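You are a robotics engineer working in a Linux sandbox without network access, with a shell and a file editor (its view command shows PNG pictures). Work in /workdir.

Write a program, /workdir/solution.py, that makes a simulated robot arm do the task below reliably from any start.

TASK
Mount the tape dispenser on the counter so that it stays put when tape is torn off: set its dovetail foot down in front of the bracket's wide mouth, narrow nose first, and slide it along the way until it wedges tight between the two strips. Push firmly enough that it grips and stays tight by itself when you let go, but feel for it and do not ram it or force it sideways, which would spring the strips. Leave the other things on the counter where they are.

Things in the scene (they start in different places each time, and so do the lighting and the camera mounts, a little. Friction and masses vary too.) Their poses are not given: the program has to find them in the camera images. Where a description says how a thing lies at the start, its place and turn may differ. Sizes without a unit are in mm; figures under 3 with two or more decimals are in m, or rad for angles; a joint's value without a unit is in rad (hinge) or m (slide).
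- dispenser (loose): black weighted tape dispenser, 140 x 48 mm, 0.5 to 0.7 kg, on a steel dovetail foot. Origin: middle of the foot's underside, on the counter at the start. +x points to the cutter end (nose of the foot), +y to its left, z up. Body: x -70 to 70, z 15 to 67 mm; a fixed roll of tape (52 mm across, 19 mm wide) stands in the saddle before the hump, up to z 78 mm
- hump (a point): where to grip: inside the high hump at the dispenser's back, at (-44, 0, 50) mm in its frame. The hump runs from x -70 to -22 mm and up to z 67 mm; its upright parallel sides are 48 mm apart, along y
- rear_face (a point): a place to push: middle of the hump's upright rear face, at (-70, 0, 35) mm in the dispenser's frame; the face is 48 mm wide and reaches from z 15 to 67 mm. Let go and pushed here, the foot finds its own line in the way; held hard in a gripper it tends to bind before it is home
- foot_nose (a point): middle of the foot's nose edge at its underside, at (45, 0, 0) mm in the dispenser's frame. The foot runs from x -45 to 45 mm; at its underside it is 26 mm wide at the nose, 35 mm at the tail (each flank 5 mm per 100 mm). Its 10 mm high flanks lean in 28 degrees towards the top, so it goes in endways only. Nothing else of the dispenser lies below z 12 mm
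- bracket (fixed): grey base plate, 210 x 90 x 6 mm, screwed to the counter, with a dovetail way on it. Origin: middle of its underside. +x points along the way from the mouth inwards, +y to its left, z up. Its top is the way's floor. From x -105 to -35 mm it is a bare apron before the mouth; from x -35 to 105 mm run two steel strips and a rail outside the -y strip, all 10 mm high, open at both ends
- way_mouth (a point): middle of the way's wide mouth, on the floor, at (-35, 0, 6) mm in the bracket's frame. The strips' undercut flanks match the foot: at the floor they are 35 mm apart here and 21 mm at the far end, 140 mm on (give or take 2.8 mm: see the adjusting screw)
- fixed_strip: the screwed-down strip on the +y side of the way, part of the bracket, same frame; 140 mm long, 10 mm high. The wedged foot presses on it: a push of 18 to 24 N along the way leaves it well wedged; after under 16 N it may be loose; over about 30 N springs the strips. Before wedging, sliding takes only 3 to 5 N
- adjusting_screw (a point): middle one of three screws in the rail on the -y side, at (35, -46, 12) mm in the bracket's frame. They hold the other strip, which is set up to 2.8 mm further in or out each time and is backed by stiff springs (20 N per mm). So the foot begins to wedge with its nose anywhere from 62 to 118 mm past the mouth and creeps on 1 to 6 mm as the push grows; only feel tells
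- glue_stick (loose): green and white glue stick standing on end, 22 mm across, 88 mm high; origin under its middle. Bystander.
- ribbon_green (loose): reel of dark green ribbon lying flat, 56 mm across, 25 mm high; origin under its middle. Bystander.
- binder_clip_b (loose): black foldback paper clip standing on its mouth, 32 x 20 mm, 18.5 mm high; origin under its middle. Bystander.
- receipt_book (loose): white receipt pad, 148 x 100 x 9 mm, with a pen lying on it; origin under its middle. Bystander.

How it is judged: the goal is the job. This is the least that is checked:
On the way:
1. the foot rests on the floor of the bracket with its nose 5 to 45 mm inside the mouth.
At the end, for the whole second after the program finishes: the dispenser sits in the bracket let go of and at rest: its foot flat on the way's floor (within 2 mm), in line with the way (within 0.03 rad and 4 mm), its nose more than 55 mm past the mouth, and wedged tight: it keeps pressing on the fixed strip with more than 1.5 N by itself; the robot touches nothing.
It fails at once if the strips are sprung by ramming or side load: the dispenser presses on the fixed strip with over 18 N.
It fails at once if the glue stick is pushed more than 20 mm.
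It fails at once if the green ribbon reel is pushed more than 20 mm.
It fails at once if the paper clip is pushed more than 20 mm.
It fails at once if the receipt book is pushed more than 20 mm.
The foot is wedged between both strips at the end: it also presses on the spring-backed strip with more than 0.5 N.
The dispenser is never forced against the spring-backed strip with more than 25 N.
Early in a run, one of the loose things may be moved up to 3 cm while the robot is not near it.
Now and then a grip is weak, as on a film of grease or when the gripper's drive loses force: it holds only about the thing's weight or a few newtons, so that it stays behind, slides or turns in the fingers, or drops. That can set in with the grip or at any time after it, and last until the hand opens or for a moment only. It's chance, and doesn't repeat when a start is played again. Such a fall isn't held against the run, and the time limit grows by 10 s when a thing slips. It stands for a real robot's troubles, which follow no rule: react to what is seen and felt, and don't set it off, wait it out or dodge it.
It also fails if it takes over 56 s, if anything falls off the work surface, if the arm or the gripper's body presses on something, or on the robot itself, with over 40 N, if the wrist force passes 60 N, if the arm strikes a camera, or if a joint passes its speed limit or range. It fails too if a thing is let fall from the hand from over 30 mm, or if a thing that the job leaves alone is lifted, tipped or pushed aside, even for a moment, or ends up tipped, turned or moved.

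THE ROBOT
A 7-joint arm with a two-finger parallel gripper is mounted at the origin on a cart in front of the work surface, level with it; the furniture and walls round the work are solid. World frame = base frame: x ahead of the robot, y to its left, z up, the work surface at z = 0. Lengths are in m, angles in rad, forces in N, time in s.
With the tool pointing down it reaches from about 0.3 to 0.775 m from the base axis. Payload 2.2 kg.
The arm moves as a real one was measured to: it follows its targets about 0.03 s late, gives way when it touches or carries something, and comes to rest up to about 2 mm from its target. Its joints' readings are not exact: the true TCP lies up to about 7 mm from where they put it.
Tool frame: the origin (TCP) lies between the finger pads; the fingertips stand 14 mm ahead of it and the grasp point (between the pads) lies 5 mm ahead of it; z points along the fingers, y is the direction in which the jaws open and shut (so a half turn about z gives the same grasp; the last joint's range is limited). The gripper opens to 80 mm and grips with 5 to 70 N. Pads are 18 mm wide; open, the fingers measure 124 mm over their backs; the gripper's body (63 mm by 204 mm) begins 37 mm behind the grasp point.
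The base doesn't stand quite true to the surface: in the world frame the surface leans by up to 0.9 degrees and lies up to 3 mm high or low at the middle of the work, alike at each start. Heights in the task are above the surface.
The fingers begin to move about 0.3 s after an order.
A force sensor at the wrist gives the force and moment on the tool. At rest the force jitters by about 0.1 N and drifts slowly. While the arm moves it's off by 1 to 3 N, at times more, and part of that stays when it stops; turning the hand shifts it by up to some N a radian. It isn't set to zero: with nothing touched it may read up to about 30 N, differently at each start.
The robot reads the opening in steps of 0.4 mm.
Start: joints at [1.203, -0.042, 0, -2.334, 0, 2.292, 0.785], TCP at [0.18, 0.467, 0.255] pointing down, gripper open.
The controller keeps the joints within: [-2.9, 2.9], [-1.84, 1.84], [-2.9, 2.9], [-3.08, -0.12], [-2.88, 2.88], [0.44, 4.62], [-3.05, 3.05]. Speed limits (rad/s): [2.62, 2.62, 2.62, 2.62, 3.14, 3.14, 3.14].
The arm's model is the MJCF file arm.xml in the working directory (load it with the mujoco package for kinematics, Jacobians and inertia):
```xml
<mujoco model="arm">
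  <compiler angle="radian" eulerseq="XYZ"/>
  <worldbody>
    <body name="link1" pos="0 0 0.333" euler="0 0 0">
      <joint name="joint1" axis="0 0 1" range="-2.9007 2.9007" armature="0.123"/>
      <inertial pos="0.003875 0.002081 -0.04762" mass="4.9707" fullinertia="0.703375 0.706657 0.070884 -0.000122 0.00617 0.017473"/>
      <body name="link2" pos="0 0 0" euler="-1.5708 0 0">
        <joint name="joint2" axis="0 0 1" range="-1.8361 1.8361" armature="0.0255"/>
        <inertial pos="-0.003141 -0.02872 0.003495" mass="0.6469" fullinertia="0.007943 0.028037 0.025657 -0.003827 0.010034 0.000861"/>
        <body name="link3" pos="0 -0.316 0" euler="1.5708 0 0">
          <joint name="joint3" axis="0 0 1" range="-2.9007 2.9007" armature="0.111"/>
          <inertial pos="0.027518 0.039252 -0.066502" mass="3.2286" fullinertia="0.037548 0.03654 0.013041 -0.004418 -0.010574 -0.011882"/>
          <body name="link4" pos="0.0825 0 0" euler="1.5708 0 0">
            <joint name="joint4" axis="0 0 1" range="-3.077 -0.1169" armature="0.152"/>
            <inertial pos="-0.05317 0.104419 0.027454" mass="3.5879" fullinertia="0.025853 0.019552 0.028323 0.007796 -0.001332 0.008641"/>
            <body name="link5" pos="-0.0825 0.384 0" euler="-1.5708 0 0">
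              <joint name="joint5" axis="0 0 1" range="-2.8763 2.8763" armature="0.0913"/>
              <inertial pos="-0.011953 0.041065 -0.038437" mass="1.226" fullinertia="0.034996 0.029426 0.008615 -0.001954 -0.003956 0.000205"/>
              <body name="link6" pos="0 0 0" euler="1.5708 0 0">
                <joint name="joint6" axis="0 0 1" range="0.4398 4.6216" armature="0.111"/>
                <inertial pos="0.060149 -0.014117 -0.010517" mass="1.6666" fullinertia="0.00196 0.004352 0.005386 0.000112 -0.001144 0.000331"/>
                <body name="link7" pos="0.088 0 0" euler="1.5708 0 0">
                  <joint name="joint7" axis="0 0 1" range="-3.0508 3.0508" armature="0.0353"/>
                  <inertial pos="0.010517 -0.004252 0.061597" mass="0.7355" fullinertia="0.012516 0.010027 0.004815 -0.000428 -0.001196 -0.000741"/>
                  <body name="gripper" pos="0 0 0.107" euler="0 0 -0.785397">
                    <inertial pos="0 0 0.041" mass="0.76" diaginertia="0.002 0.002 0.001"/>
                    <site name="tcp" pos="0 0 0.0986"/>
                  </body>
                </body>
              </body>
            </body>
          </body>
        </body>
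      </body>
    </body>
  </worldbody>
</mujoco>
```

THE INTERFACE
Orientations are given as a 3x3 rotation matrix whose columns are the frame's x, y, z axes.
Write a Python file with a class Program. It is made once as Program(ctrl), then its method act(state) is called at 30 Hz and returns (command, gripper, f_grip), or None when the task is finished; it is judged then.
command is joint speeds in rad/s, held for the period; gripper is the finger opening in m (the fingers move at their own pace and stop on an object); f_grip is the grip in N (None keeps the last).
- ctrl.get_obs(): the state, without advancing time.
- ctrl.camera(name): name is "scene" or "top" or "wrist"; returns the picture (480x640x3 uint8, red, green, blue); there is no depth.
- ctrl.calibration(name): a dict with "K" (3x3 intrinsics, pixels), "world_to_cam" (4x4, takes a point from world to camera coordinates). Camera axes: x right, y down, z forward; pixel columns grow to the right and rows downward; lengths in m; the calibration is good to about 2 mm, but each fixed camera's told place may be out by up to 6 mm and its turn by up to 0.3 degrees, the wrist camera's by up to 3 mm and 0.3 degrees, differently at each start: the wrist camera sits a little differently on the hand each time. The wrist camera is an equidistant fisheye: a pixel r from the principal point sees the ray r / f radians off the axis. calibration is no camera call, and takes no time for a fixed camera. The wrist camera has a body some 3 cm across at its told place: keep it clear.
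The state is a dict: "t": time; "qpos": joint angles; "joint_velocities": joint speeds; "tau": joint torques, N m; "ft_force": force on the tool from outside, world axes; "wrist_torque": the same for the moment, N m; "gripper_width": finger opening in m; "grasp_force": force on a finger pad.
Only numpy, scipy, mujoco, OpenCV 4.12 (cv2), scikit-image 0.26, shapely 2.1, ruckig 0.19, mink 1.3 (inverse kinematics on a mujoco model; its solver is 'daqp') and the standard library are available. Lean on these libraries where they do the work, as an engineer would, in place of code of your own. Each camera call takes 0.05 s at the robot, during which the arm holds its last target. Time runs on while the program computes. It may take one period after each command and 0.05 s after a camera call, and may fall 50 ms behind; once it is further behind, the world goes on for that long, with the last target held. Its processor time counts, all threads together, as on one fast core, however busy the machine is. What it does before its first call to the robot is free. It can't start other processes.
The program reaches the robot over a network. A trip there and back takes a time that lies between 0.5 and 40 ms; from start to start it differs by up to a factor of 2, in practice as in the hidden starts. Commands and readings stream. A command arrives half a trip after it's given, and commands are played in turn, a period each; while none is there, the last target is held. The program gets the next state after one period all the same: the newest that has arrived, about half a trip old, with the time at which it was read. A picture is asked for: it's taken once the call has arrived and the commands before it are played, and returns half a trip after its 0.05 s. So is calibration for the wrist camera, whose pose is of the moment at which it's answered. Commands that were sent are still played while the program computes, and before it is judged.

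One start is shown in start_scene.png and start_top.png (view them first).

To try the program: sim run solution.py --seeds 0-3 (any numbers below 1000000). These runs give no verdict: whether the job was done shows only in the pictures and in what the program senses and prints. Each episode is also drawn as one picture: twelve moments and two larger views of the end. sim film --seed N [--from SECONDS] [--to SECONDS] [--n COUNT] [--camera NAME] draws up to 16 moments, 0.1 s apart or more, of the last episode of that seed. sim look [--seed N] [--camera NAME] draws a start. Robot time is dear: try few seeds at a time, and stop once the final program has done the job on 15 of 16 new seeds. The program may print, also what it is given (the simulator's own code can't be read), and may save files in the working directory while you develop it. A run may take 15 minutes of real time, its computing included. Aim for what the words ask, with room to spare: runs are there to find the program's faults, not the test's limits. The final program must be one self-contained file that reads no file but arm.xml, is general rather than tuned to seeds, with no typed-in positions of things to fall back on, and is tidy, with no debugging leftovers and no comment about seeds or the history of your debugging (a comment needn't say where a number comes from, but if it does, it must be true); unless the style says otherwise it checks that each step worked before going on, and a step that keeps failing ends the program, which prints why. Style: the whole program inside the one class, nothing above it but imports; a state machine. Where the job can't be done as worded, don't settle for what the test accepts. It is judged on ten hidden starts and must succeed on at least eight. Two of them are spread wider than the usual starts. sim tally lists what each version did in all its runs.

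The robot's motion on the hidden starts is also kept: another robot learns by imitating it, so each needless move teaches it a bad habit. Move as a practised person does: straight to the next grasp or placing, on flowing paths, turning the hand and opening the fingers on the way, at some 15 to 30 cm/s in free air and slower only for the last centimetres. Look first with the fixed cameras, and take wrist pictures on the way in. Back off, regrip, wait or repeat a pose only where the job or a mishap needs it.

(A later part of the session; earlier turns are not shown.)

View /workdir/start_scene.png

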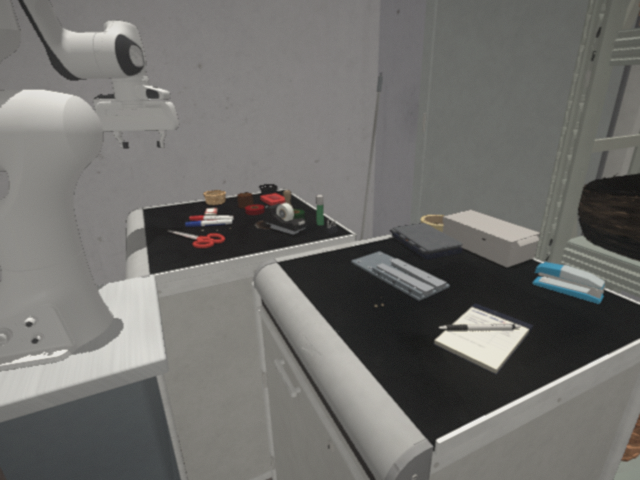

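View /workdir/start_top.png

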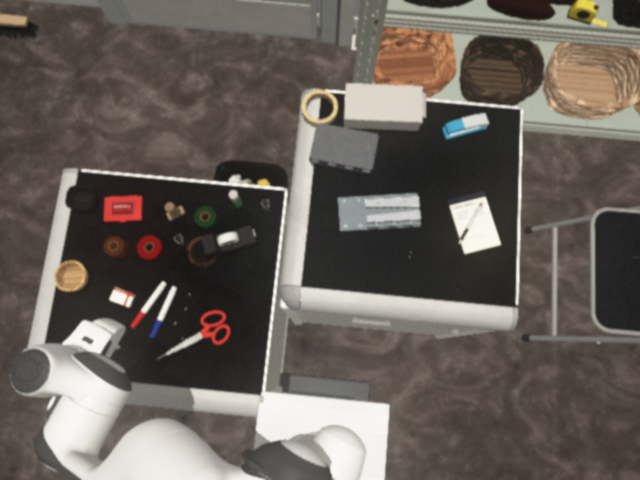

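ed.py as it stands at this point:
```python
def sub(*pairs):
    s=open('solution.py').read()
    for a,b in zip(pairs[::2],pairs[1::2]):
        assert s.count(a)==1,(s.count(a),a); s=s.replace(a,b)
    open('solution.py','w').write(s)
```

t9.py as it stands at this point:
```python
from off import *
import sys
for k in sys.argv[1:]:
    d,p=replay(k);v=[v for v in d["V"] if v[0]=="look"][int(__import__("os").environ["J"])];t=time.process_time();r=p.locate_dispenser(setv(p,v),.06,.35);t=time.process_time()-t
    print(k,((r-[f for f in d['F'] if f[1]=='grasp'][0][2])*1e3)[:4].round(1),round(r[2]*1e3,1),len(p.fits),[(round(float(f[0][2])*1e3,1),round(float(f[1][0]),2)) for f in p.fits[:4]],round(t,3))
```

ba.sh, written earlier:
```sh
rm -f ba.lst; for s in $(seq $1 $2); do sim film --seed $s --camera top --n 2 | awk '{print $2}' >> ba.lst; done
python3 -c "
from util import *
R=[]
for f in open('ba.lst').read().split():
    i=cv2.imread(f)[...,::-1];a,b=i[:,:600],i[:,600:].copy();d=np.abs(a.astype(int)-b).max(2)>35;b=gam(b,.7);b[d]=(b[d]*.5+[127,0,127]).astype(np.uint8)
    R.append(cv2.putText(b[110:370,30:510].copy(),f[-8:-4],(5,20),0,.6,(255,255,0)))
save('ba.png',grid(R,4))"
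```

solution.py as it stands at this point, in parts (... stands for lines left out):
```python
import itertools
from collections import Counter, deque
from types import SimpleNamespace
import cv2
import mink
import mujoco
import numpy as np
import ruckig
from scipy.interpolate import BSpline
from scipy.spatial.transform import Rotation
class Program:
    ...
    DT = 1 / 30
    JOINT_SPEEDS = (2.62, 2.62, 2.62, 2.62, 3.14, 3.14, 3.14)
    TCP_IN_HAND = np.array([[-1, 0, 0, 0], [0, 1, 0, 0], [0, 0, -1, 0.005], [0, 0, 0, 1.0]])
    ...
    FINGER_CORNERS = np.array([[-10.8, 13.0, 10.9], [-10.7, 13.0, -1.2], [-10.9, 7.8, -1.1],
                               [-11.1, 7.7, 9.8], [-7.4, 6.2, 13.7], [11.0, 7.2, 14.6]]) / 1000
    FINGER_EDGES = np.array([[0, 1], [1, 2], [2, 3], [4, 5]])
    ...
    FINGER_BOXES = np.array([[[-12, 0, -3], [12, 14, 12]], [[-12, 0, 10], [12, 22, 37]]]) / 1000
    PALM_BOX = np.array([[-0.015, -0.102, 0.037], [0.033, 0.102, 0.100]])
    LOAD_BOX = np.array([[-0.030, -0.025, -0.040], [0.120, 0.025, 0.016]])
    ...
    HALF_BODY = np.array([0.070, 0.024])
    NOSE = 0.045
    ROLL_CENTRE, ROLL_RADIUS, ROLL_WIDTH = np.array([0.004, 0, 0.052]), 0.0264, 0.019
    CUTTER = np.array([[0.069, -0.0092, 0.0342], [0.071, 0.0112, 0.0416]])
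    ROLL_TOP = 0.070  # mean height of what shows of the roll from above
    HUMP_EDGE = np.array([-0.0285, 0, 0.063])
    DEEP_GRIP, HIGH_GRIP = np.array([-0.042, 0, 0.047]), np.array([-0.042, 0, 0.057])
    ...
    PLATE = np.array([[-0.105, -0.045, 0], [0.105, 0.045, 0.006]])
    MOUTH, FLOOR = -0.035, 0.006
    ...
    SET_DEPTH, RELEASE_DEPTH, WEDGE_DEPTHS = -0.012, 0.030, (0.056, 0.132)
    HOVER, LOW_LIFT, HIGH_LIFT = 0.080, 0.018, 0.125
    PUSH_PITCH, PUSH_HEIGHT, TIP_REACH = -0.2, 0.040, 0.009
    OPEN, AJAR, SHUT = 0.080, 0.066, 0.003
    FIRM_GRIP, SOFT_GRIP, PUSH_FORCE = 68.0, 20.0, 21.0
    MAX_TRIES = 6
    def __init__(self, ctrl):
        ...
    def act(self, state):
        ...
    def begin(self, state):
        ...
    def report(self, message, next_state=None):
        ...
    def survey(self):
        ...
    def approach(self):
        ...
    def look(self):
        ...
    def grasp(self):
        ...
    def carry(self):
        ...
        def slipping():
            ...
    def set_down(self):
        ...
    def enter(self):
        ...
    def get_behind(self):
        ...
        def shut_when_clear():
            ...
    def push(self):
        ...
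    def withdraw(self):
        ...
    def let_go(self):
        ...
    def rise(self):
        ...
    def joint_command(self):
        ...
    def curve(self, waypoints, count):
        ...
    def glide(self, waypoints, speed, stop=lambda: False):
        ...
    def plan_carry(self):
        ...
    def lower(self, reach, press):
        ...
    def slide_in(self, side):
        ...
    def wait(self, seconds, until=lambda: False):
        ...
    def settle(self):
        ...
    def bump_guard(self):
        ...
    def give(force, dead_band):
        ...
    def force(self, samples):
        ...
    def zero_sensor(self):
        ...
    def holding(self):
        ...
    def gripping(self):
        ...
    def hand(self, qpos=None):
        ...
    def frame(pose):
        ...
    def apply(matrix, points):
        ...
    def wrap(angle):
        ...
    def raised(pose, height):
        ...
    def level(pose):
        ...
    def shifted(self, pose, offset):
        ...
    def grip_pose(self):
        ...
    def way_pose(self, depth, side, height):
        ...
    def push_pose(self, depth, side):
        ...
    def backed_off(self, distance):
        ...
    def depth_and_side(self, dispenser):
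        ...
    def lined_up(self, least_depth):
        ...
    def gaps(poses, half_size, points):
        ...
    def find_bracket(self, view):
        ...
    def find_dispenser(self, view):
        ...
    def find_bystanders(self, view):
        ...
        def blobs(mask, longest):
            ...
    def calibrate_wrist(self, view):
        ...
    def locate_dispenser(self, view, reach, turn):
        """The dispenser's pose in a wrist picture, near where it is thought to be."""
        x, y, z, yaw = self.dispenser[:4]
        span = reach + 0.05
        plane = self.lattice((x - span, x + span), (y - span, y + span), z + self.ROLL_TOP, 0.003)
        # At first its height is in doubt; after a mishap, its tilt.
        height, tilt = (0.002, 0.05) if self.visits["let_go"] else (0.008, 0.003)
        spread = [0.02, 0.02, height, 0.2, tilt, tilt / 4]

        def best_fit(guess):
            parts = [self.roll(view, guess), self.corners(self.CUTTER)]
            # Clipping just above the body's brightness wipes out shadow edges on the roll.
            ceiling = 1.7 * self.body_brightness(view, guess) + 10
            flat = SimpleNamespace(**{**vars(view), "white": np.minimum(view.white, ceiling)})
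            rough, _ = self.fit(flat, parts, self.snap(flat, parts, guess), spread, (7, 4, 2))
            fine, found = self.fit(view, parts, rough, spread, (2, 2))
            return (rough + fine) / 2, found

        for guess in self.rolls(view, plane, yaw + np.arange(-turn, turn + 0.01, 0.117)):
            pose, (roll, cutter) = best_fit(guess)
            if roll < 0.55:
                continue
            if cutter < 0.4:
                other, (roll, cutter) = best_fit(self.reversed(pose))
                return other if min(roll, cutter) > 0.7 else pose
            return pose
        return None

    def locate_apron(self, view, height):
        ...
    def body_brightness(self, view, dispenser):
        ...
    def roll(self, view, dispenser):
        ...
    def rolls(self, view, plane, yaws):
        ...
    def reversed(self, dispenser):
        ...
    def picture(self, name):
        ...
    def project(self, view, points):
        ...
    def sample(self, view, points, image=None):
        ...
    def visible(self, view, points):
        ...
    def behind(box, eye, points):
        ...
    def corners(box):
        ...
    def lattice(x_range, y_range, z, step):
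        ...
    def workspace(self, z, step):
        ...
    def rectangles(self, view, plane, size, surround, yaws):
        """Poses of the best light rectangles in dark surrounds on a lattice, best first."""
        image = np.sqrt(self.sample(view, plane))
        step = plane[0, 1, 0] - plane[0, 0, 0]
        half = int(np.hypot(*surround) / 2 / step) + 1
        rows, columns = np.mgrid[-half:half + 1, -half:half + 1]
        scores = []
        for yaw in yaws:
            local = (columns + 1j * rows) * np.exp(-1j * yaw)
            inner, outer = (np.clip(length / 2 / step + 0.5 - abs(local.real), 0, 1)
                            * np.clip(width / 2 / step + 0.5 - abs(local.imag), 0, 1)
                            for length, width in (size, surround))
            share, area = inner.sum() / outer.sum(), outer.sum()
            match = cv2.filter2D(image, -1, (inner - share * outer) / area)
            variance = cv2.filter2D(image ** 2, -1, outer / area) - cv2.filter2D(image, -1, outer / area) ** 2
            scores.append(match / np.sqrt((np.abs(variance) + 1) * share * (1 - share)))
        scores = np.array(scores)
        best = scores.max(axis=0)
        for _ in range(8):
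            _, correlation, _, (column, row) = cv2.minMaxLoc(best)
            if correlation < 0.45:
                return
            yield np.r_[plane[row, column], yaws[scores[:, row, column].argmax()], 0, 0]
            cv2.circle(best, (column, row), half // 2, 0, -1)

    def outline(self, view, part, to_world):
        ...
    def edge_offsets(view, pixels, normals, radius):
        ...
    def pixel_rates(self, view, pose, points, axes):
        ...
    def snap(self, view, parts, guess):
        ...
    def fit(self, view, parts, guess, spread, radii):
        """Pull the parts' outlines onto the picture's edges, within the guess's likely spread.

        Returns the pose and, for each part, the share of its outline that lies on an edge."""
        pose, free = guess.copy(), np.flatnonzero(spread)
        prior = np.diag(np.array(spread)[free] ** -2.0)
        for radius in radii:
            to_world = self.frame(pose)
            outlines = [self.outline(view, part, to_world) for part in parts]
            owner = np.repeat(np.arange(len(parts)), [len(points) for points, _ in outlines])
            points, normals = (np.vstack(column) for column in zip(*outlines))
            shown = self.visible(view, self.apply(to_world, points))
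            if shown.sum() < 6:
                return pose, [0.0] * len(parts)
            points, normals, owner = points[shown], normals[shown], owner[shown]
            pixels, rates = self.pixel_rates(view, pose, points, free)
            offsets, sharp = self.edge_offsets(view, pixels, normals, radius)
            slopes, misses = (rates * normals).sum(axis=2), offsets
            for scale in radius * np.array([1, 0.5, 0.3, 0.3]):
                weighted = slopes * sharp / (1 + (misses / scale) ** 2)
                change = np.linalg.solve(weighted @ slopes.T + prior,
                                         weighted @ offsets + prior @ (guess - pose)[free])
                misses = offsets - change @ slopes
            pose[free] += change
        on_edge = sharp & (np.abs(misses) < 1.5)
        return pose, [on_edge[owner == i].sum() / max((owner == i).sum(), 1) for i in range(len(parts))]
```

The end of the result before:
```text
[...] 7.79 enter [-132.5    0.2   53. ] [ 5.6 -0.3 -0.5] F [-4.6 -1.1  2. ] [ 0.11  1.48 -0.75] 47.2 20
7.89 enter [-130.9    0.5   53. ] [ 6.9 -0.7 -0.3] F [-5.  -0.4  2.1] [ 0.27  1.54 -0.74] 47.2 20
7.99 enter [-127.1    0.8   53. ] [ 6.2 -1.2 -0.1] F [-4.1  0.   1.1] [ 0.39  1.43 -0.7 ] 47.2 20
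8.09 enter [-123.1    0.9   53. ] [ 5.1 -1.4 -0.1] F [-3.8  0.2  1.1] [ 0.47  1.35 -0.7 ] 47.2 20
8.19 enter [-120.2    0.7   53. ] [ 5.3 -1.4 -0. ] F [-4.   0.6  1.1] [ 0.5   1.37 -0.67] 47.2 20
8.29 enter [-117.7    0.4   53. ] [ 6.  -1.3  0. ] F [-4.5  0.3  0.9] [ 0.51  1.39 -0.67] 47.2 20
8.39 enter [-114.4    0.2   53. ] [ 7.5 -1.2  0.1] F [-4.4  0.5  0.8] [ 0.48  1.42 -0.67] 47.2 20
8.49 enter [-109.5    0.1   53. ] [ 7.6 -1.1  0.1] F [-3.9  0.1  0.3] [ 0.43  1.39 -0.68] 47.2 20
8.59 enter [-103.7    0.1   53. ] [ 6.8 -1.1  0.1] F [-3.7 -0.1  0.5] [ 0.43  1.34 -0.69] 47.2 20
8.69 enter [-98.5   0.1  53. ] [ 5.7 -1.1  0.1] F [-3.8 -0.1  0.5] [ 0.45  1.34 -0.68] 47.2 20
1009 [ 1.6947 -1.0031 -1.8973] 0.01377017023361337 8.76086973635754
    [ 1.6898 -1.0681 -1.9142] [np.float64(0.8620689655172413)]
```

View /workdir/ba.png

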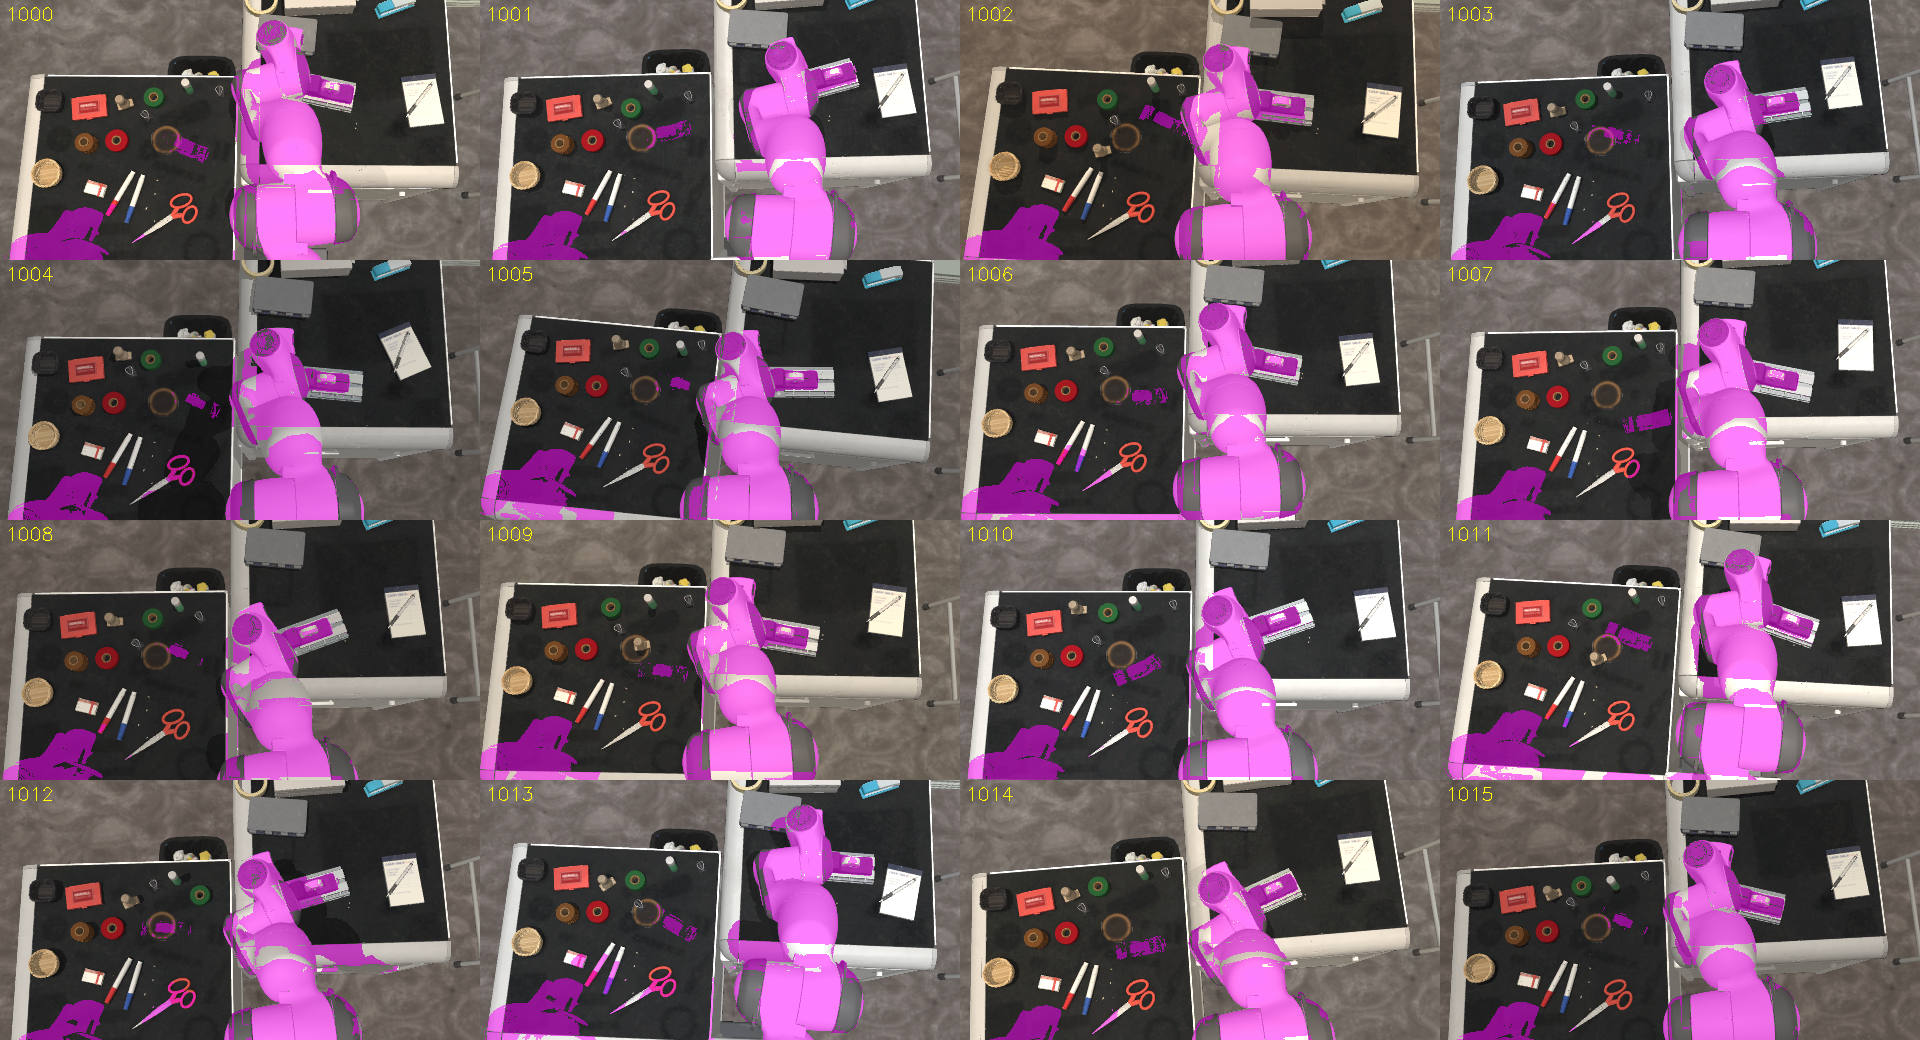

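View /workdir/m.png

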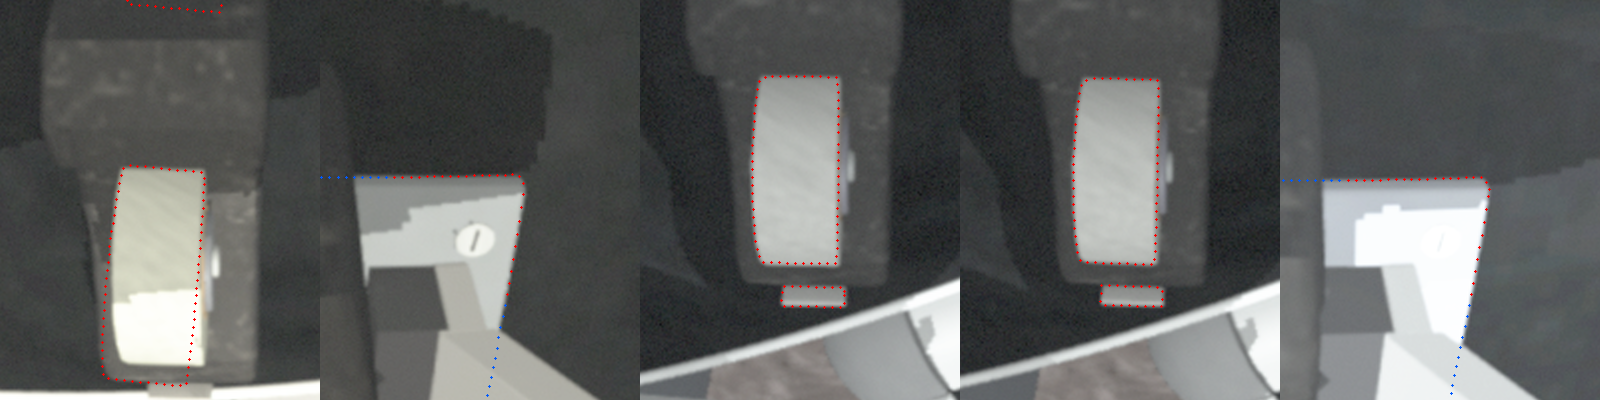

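```bash
cd /workdir; python3 - <<'E'
from ed import sub
s=open('solution.py').read()
a=s.index("        def best_fit(guess):");b=s.index("\n        for guess in self.rolls(view, plane")
s=s[:a]+'''        def fit_from(guess, first_view):
            parts = [self.roll(view, guess), self.corners(self.CUTTER)]
            guess = self.snap(first_view, parts, guess)
            rough, _ = self.fit(first_view, parts, guess, spread, (7, 4, 2))
            fine, found = self.fit(view, parts, rough, spread, (2, 2))
            return (rough + fine) / 2, found

        def best_fit(guess):
            # Clipping above the body's brightness wipes out shadow edges on the roll, but lets
            # a brightly lit body mislead; the plain picture decides if it fits clearly better.
            ceiling = 2 * self.body_brightness(view, guess) + 10
            flat = SimpleNamespace(**{**vars(view), "white": np.minimum(view.white, ceiling)})
            clipped = fit_from(guess, flat)
            if sum(clipped[1]) > 1.7:
                return clipped
            plain = fit_from(guess, view)
            return plain if plain[1][0] > clipped[1][0] + 0.08 else clipped
'''+s[b:]
open('solution.py','w').write(s)
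E
J=0 OMP_NUM_THREADS=1 python3 t9.py 0 1 2 3 4 5 6 7 510 511 513 521 526 529 532 1009 1013;J=-1 OMP_NUM_THREADS=1 python3 t9.py 0 1 3 4 6 7 513 521
```

View /workdir/pics/part_17_1013.png

```text
0 [-0.1 -0.2  0.4 14.8] 2.5 2 [(4.2, 0.72), (0.8, 0.86)] 0.054
1 [-0.   0.5  0.7  3.5] 6.4 2 [(7.2, 0.88), (5.7, 1.0)] 0.052
2 [0.4 0.6 0.7 0.3] 5.8 4 [(6.4, 0.82), (5.1, 0.96), (5.3, 0.94), (5.2, 0.93)] 0.087
3 [-0.2  1.1  1.4  1.4] 7.0 2 [(8.1, 0.71), (6.0, 0.91)] 0.056
4 [-0.1  0.1  0.3  2.1] 6.4 2 [(7.3, 0.75), (5.6, 1.0)] 0.042
5 [0.1 0.3 0.7 0.8] 4.3 2 [(5.0, 0.85), (3.6, 0.98)] 0.052
6 [-0.   0.1  0.3  0.9] 6.4 2 [(7.1, 0.9), (5.8, 1.0)] 0.052
7 [-0.1  0.   0.3 -1.3] 6.3 2 [(7.2, 0.72), (5.3, 0.76)] 0.048
510 [ 0.2 -0.4 -0.3  0.2] 5.9 4 [(5.8, 0.6), (4.9, 0.67), (6.2, 0.89), (5.6, 0.88)] 0.086
511 [-0.3  1.   1.4 -0.3] 7.9 2 [(9.0, 0.76), (6.9, 0.78)] 0.071
513 [1.2 0.7 1.7 8.9] 8.6 2 [(9.0, 0.9), (8.2, 0.9)] 0.072
521 [-0.3 -0.7 -0.4  0.3] 3.5 2 [(4.0, 0.86), (3.1, 0.97)] 0.068
526 [-0.1  0.2  0.3  0.8] 7.0 2 [(7.3, 0.79), (6.7, 0.82)] 0.066
529 [ 0.3  1.1  1.3 32.6] 3.3 2 [(3.7, 0.78), (2.8, 0.79)] 0.064
532 [-0.   0.2  0.3  1.3] 6.2 2 [(6.4, 0.82), (5.9, 0.82)] 0.062
1009 [  1.2  -3.4  -4.4 129.4] 4.4 4 [(9.0, 0.61), (7.1, 0.64), (4.2, 0.94), (4.6, 0.88)] 0.096
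1013 [-0.2 -0.3 -0.5  0.4] 4.1 2 [(5.7, 0.73), (2.5, 0.95)] 0.068
0 [  -36.9  -104.      4.7 -6204.2] 6.8 2 [(7.8, 0.82), (5.8, 0.82)] 0.042
1 [   -1.3     0.2     0.5 -6301.6] 6.2 4 [(7.0, 0.88), (5.4, 0.93), (5.3, 0.94), (5.4, 0.98)] 0.053
3 [   76.1  -377.7     7.2 -6557.4] 12.8 12 [(10.1, 0.2), (9.5, 0.24), (8.9, 0.21), (8.5, 0.24)] 0.123
4 [  161.7  -281.7    11.2 -7090.9] 17.3 8 [(18.3, 0.74), (16.4, 0.92), (16.1, 0.93), (16.3, 0.94)] 0.096
6 [   99.2  -131.7     0.6 -6522.8] 6.7 2 [(7.4, 0.85), (5.9, 1.0)] 0.036
7 [  117.3  -298.8     6.9 -6450.3] 12.9 8 [(2.8, 0.32), (1.8, 0.31), (7.2, 0.21), (3.3, 0.34)] 0.098
513 [   -2.2    -2.2    -2.8 -6289.4] 4.2 2 [(4.9, 0.78), (3.5, 0.84)] 0.035
521 [  210.2  -341.8     6.6 -6337.3] 10.5 4 [(11.7, 0.91), (9.4, 0.94), (8.9, 0.88), (9.4, 0.94)] 0.052
```

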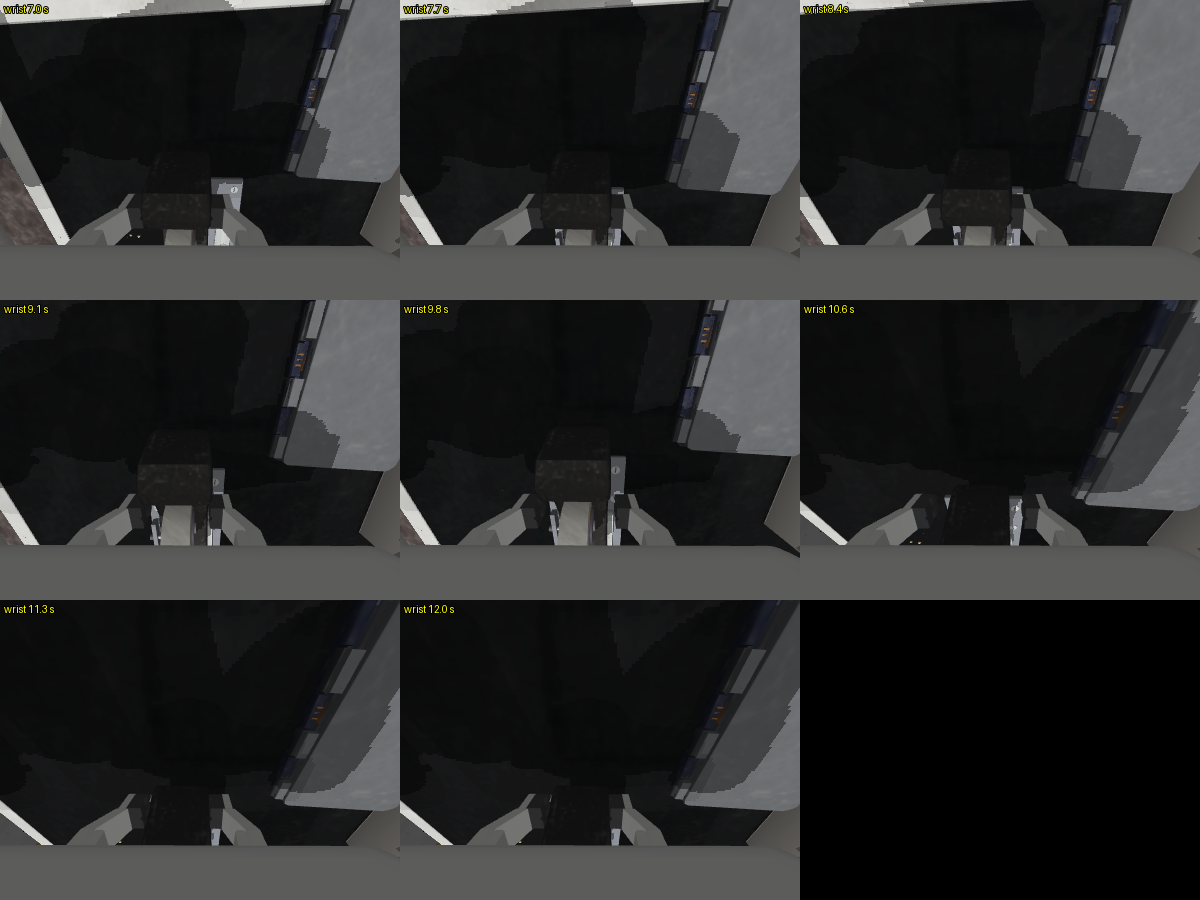

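```bash
cd /workdir; python3 - <<'E'
from ed import sub
sub('''            variance = cv2.filter2D(image ** 2, -1, outer / area) - cv2.filter2D(image, -1, outer / area) ** 2
''','''            mean = cv2.filter2D(image, -1, outer / area)
            variance = cv2.filter2D(image ** 2, -1, outer / area) - mean ** 2
''','''        return pose, [on_edge[owner == i].sum() / max((owner == i).sum(), 1) for i in range(len(parts))]''','''        counts = np.bincount(owner, minlength=len(parts))
        return pose, np.bincount(owner, on_edge, len(parts)) / np.maximum(counts, 1)''')
import re
s=open('solution.py').read()
print([n for n in set(re.findall(r'def (\w+)',s)+re.findall(r'\b[A-Z][A-Z_]{2,}\b',s)) if len(re.findall(r'\b'+n+r'\b',s))<2],len(s.splitlines()),max(map(len,s.splitlines())))
E
sim run solution.py --seeds 2000-2007 | grep -v 'drawn\|printed'; sim run solution.py --seeds 2008-2015 | grep -v 'drawn\|printed'; bash ba.sh 2000 2015
```

View /workdir/ba.png

```text
['MORPH_CLOSE', 'act', 'MORPH_OPEN', 'BORDER_REPLICATE', 'INTER_CUBIC', '__init__'] 810 102
seed 2000: ran (16.4 s, 0.26 s of it while the program computed)
  peaks (forces smoothed over 0.04 s; joint_speed as a share of its limit): {'wrist_N': 21.17, 'joint_speed': 0.33}
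    15.1 s: wedged with 20.9 N, nose 103 mm in
seed 2001: ran (16.54 s, 0.16 s of it while the program computed)
  peaks (forces smoothed over 0.04 s; joint_speed as a share of its limit): {'wrist_N': 20.98, 'joint_speed': 0.44}
    15.2 s: wedged with 20.8 N, nose 101 mm in
seed 2002: ran (18.28 s, 0.16 s of it while the program computed)
  peaks (forces smoothed over 0.04 s; joint_speed as a share of its limit): {'wrist_N': 21.29, 'joint_speed': 0.27}
    17.0 s: wedged with 20.8 N, nose 113 mm in
seed 2003: ran (16.92 s, 0.2 s of it while the program computed)
  peaks (forces smoothed over 0.04 s; joint_speed as a share of its limit): {'wrist_N': 21.08, 'joint_speed': 0.39}
    15.6 s: wedged with 20.9 N, nose 110 mm in
seed 2004: ran (17.37 s, 0.25 s of it while the program computed)
  peaks (forces smoothed over 0.04 s; joint_speed as a share of its limit): {'wrist_N': 21.12, 'joint_speed': 0.38}
    16.1 s: wedged with 20.8 N, nose 122 mm in
seed 2005: ran (16.84 s, 0.16 s of it while the program computed)
  peaks (forces smoothed over 0.04 s; joint_speed as a share of its limit): {'wrist_N': 21.04, 'joint_speed': 0.34}
    15.5 s: wedged with 20.9 N, nose 89 mm in
seed 2006: ran (15.47 s, 0.16 s of it while the program computed)
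  peaks (forces smoothed over 0.04 s; joint_speed as a share of its limit): {'wrist_N': 21.21, 'joint_speed': 0.28}
    14.2 s: wedged with 21.0 N, nose 76 mm in
seed 2007: ran (18.55 s, 0.24 s of it while the program computed)
  peaks (forces smoothed over 0.04 s; joint_speed as a share of its limit): {'wrist_N': 21.25, 'joint_speed': 0.37}
    9.1 s: the nose caught at the mouth
    10.3 s: the nose caught at the mouth
    17.2 s: wedged with 21.0 N, nose 80 mm in
8 run
seed 2008: ran (15.87 s, 0.17 s of it while the program computed)
  peaks (forces smoothed over 0.04 s; joint_speed as a share of its limit): {'wrist_N': 21.0, 'joint_speed': 0.24}
    14.6 s: wedged with 20.9 N, nose 77 mm in
seed 2009: ran (17.31 s, 0.24 s of it while the program computed)
  peaks (forces smoothed over 0.04 s; joint_speed as a share of its limit): {'wrist_N': 20.86, 'joint_speed': 0.35}
    16.0 s: wedged with 20.8 N, nose 104 mm in
seed 2010: ran (15.6 s, 0.24 s of it while the program computed)
  peaks (forces smoothed over 0.04 s; joint_speed as a share of its limit): {'wrist_N': 21.2, 'joint_speed': 0.33}
    14.3 s: wedged with 20.9 N, nose 94 mm in
seed 2011: ran (20.33 s, 0.15 s of it while the program computed)
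  peaks (forces smoothed over 0.04 s; joint_speed as a share of its limit): {'wrist_N': 20.65, 'joint_speed': 0.33}
    4.1 s: the dispenser slipped on the way
    19.0 s: wedged with 20.8 N, nose 101 mm in
seed 2012: ran (15.77 s, 0.2 s of it while the program computed)
  peaks (forces smoothed over 0.04 s; joint_speed as a share of its limit): {'wrist_N': 20.78, 'joint_speed': 0.28}
    14.4 s: wedged with 20.8 N, nose 76 mm in
seed 2013: ran (16.62 s, 0.17 s of it while the program computed)
  peaks (forces smoothed over 0.04 s; joint_speed as a share of its limit): {'wrist_N': 21.06, 'joint_speed': 0.46}
    15.3 s: wedged with 20.9 N, nose 90 mm in
seed 2014: ran (16.57 s, 0.17 s of it while the program computed)
  peaks (forces smoothed over 0.04 s; joint_speed as a share of its limit): {'wrist_N': 20.96, 'joint_speed': 0.27}
    15.2 s: wedged with 20.9 N, nose 68 mm in
seed 2015: ran (16.91 s, 0.2 s of it while the program computed)
  peaks (forces smoothed over 0.04 s; joint_speed as a share of its limit): {'wrist_N': 21.18, 'joint_speed': 0.38}
    15.6 s: wedged with 20.9 N, nose 117 mm in
8 run
```

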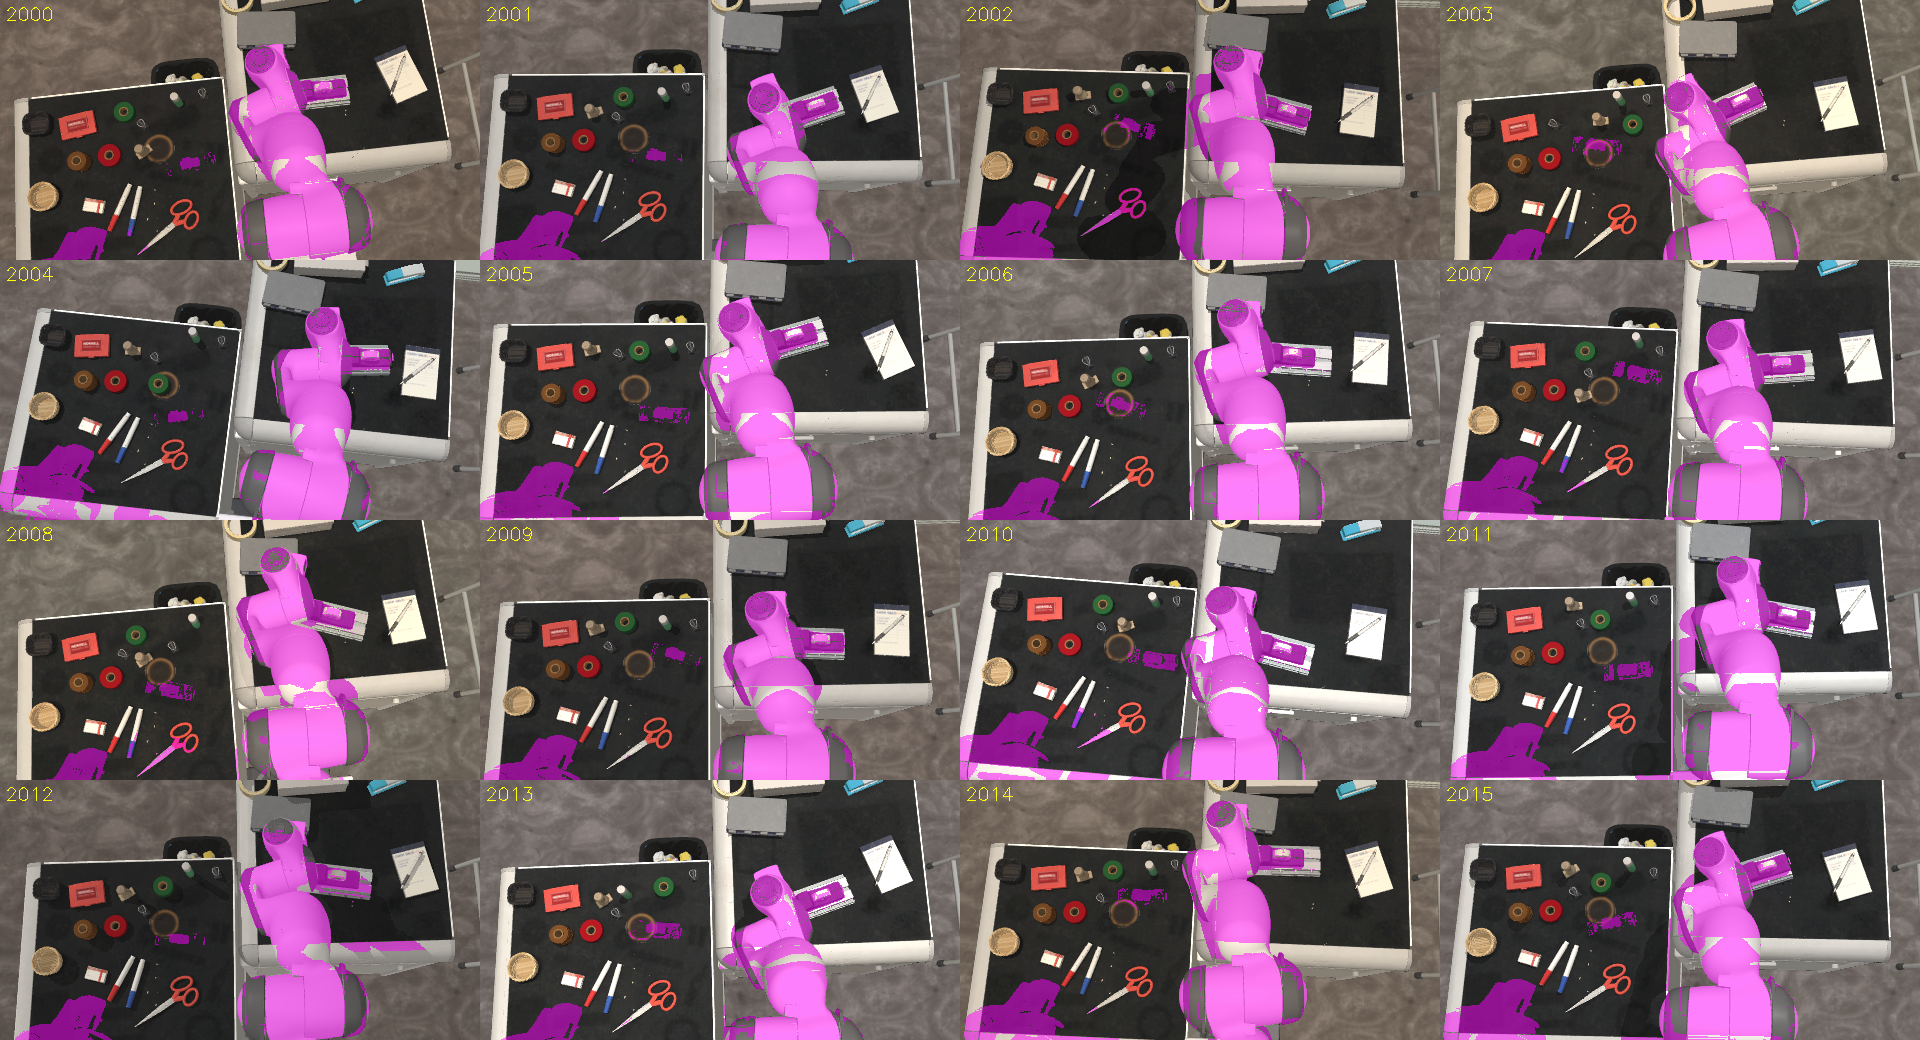

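```bash
cd /workdir; cp $(sim film --seed 2007 --camera wrist --from 3.5 --to 11.5 --n 9 | awk '{print $2}') m.png; sim tally | tail -8; grep -n -i 'seed\|debug\|open(' solution.py; head -14 solution.py
```

View /workdir/m.png

```text
version 6, dbg.py: 8 runs, on seeds 0-7; peak wrist force 21 N, highest fall 3 mm, largest shift of a thing to be left alone 0 mm
version 7, dbg.py: 2 runs, on seeds 0,6; peak wrist force 21 N, highest fall 2 mm, largest shift of a thing to be left alone 0 mm
version 8, dbg.py: 7 runs, on seeds 510-511,513,521,526,529,532; peak wrist force 21 N, highest fall 0 mm, largest shift of a thing to be left alone 0 mm
version 9, dbg.py: 3 runs, on seeds 1-3; peak wrist force 21 N, highest fall 0 mm, largest shift of a thing to be left alone 0 mm
version 10, dbg.py: 1 runs, on seeds 511; peak wrist force 21 N, highest fall 0 mm, largest shift of a thing to be left alone 0 mm
version 11, solution.py: 16 runs, on seeds 1000-1015; peak wrist force 21 N, highest fall 0 mm, largest shift of a thing to be left alone 0 mm
version 12, dbg.py: 2 runs, on seeds 1009,1013; peak wrist force 21 N, highest fall 0 mm, largest shift of a thing to be left alone 0 mm
version 13, solution.py as it stands: 16 runs, on seeds 2000-2015; peak wrist force 21 N, highest fall 0 mm, largest shift of a thing to be left alone 0 mm
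import itertools
from collections import Counter, deque
from types import SimpleNamespace

import cv2
import mink
import mujoco
import numpy as np
import ruckig
from scipy.interpolate import BSpline
from scipy.spatial.transform import Rotation


class Program:
```

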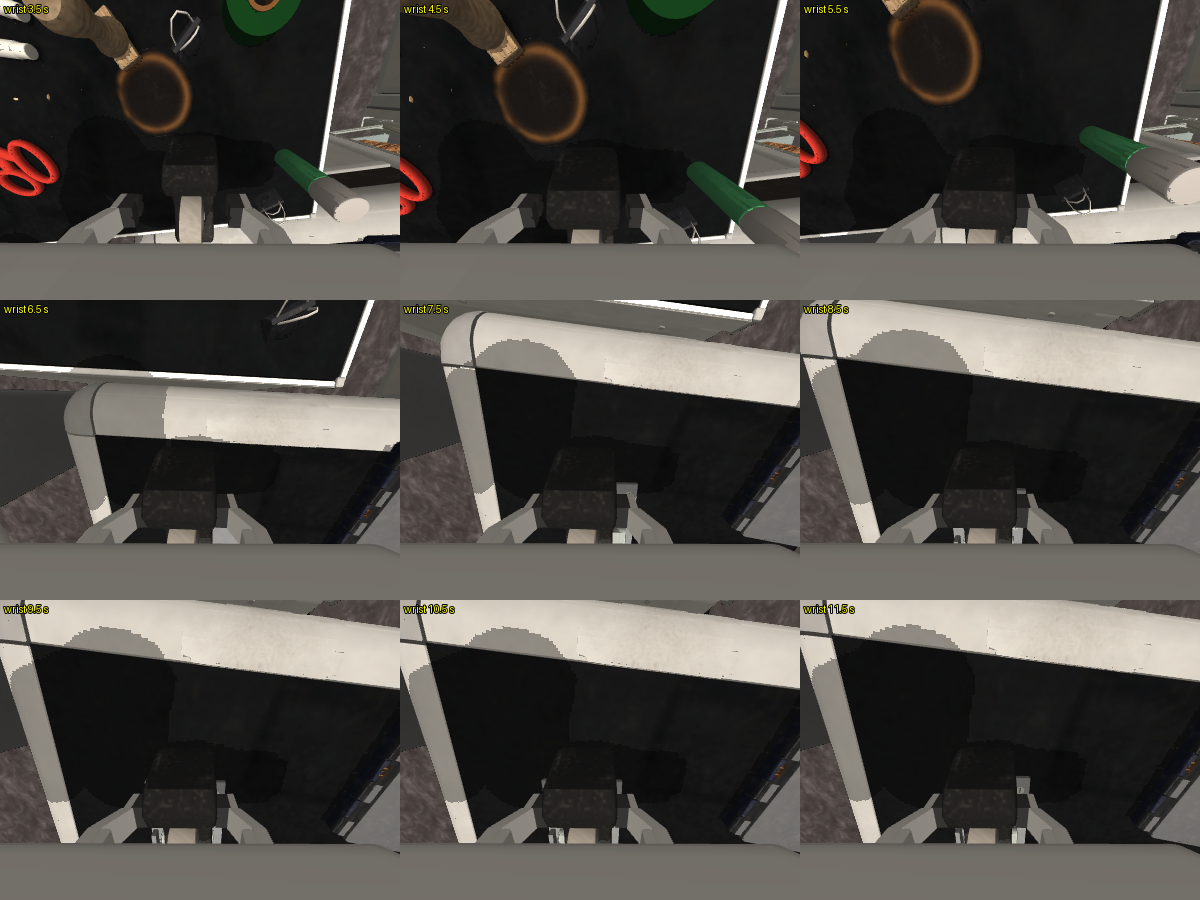

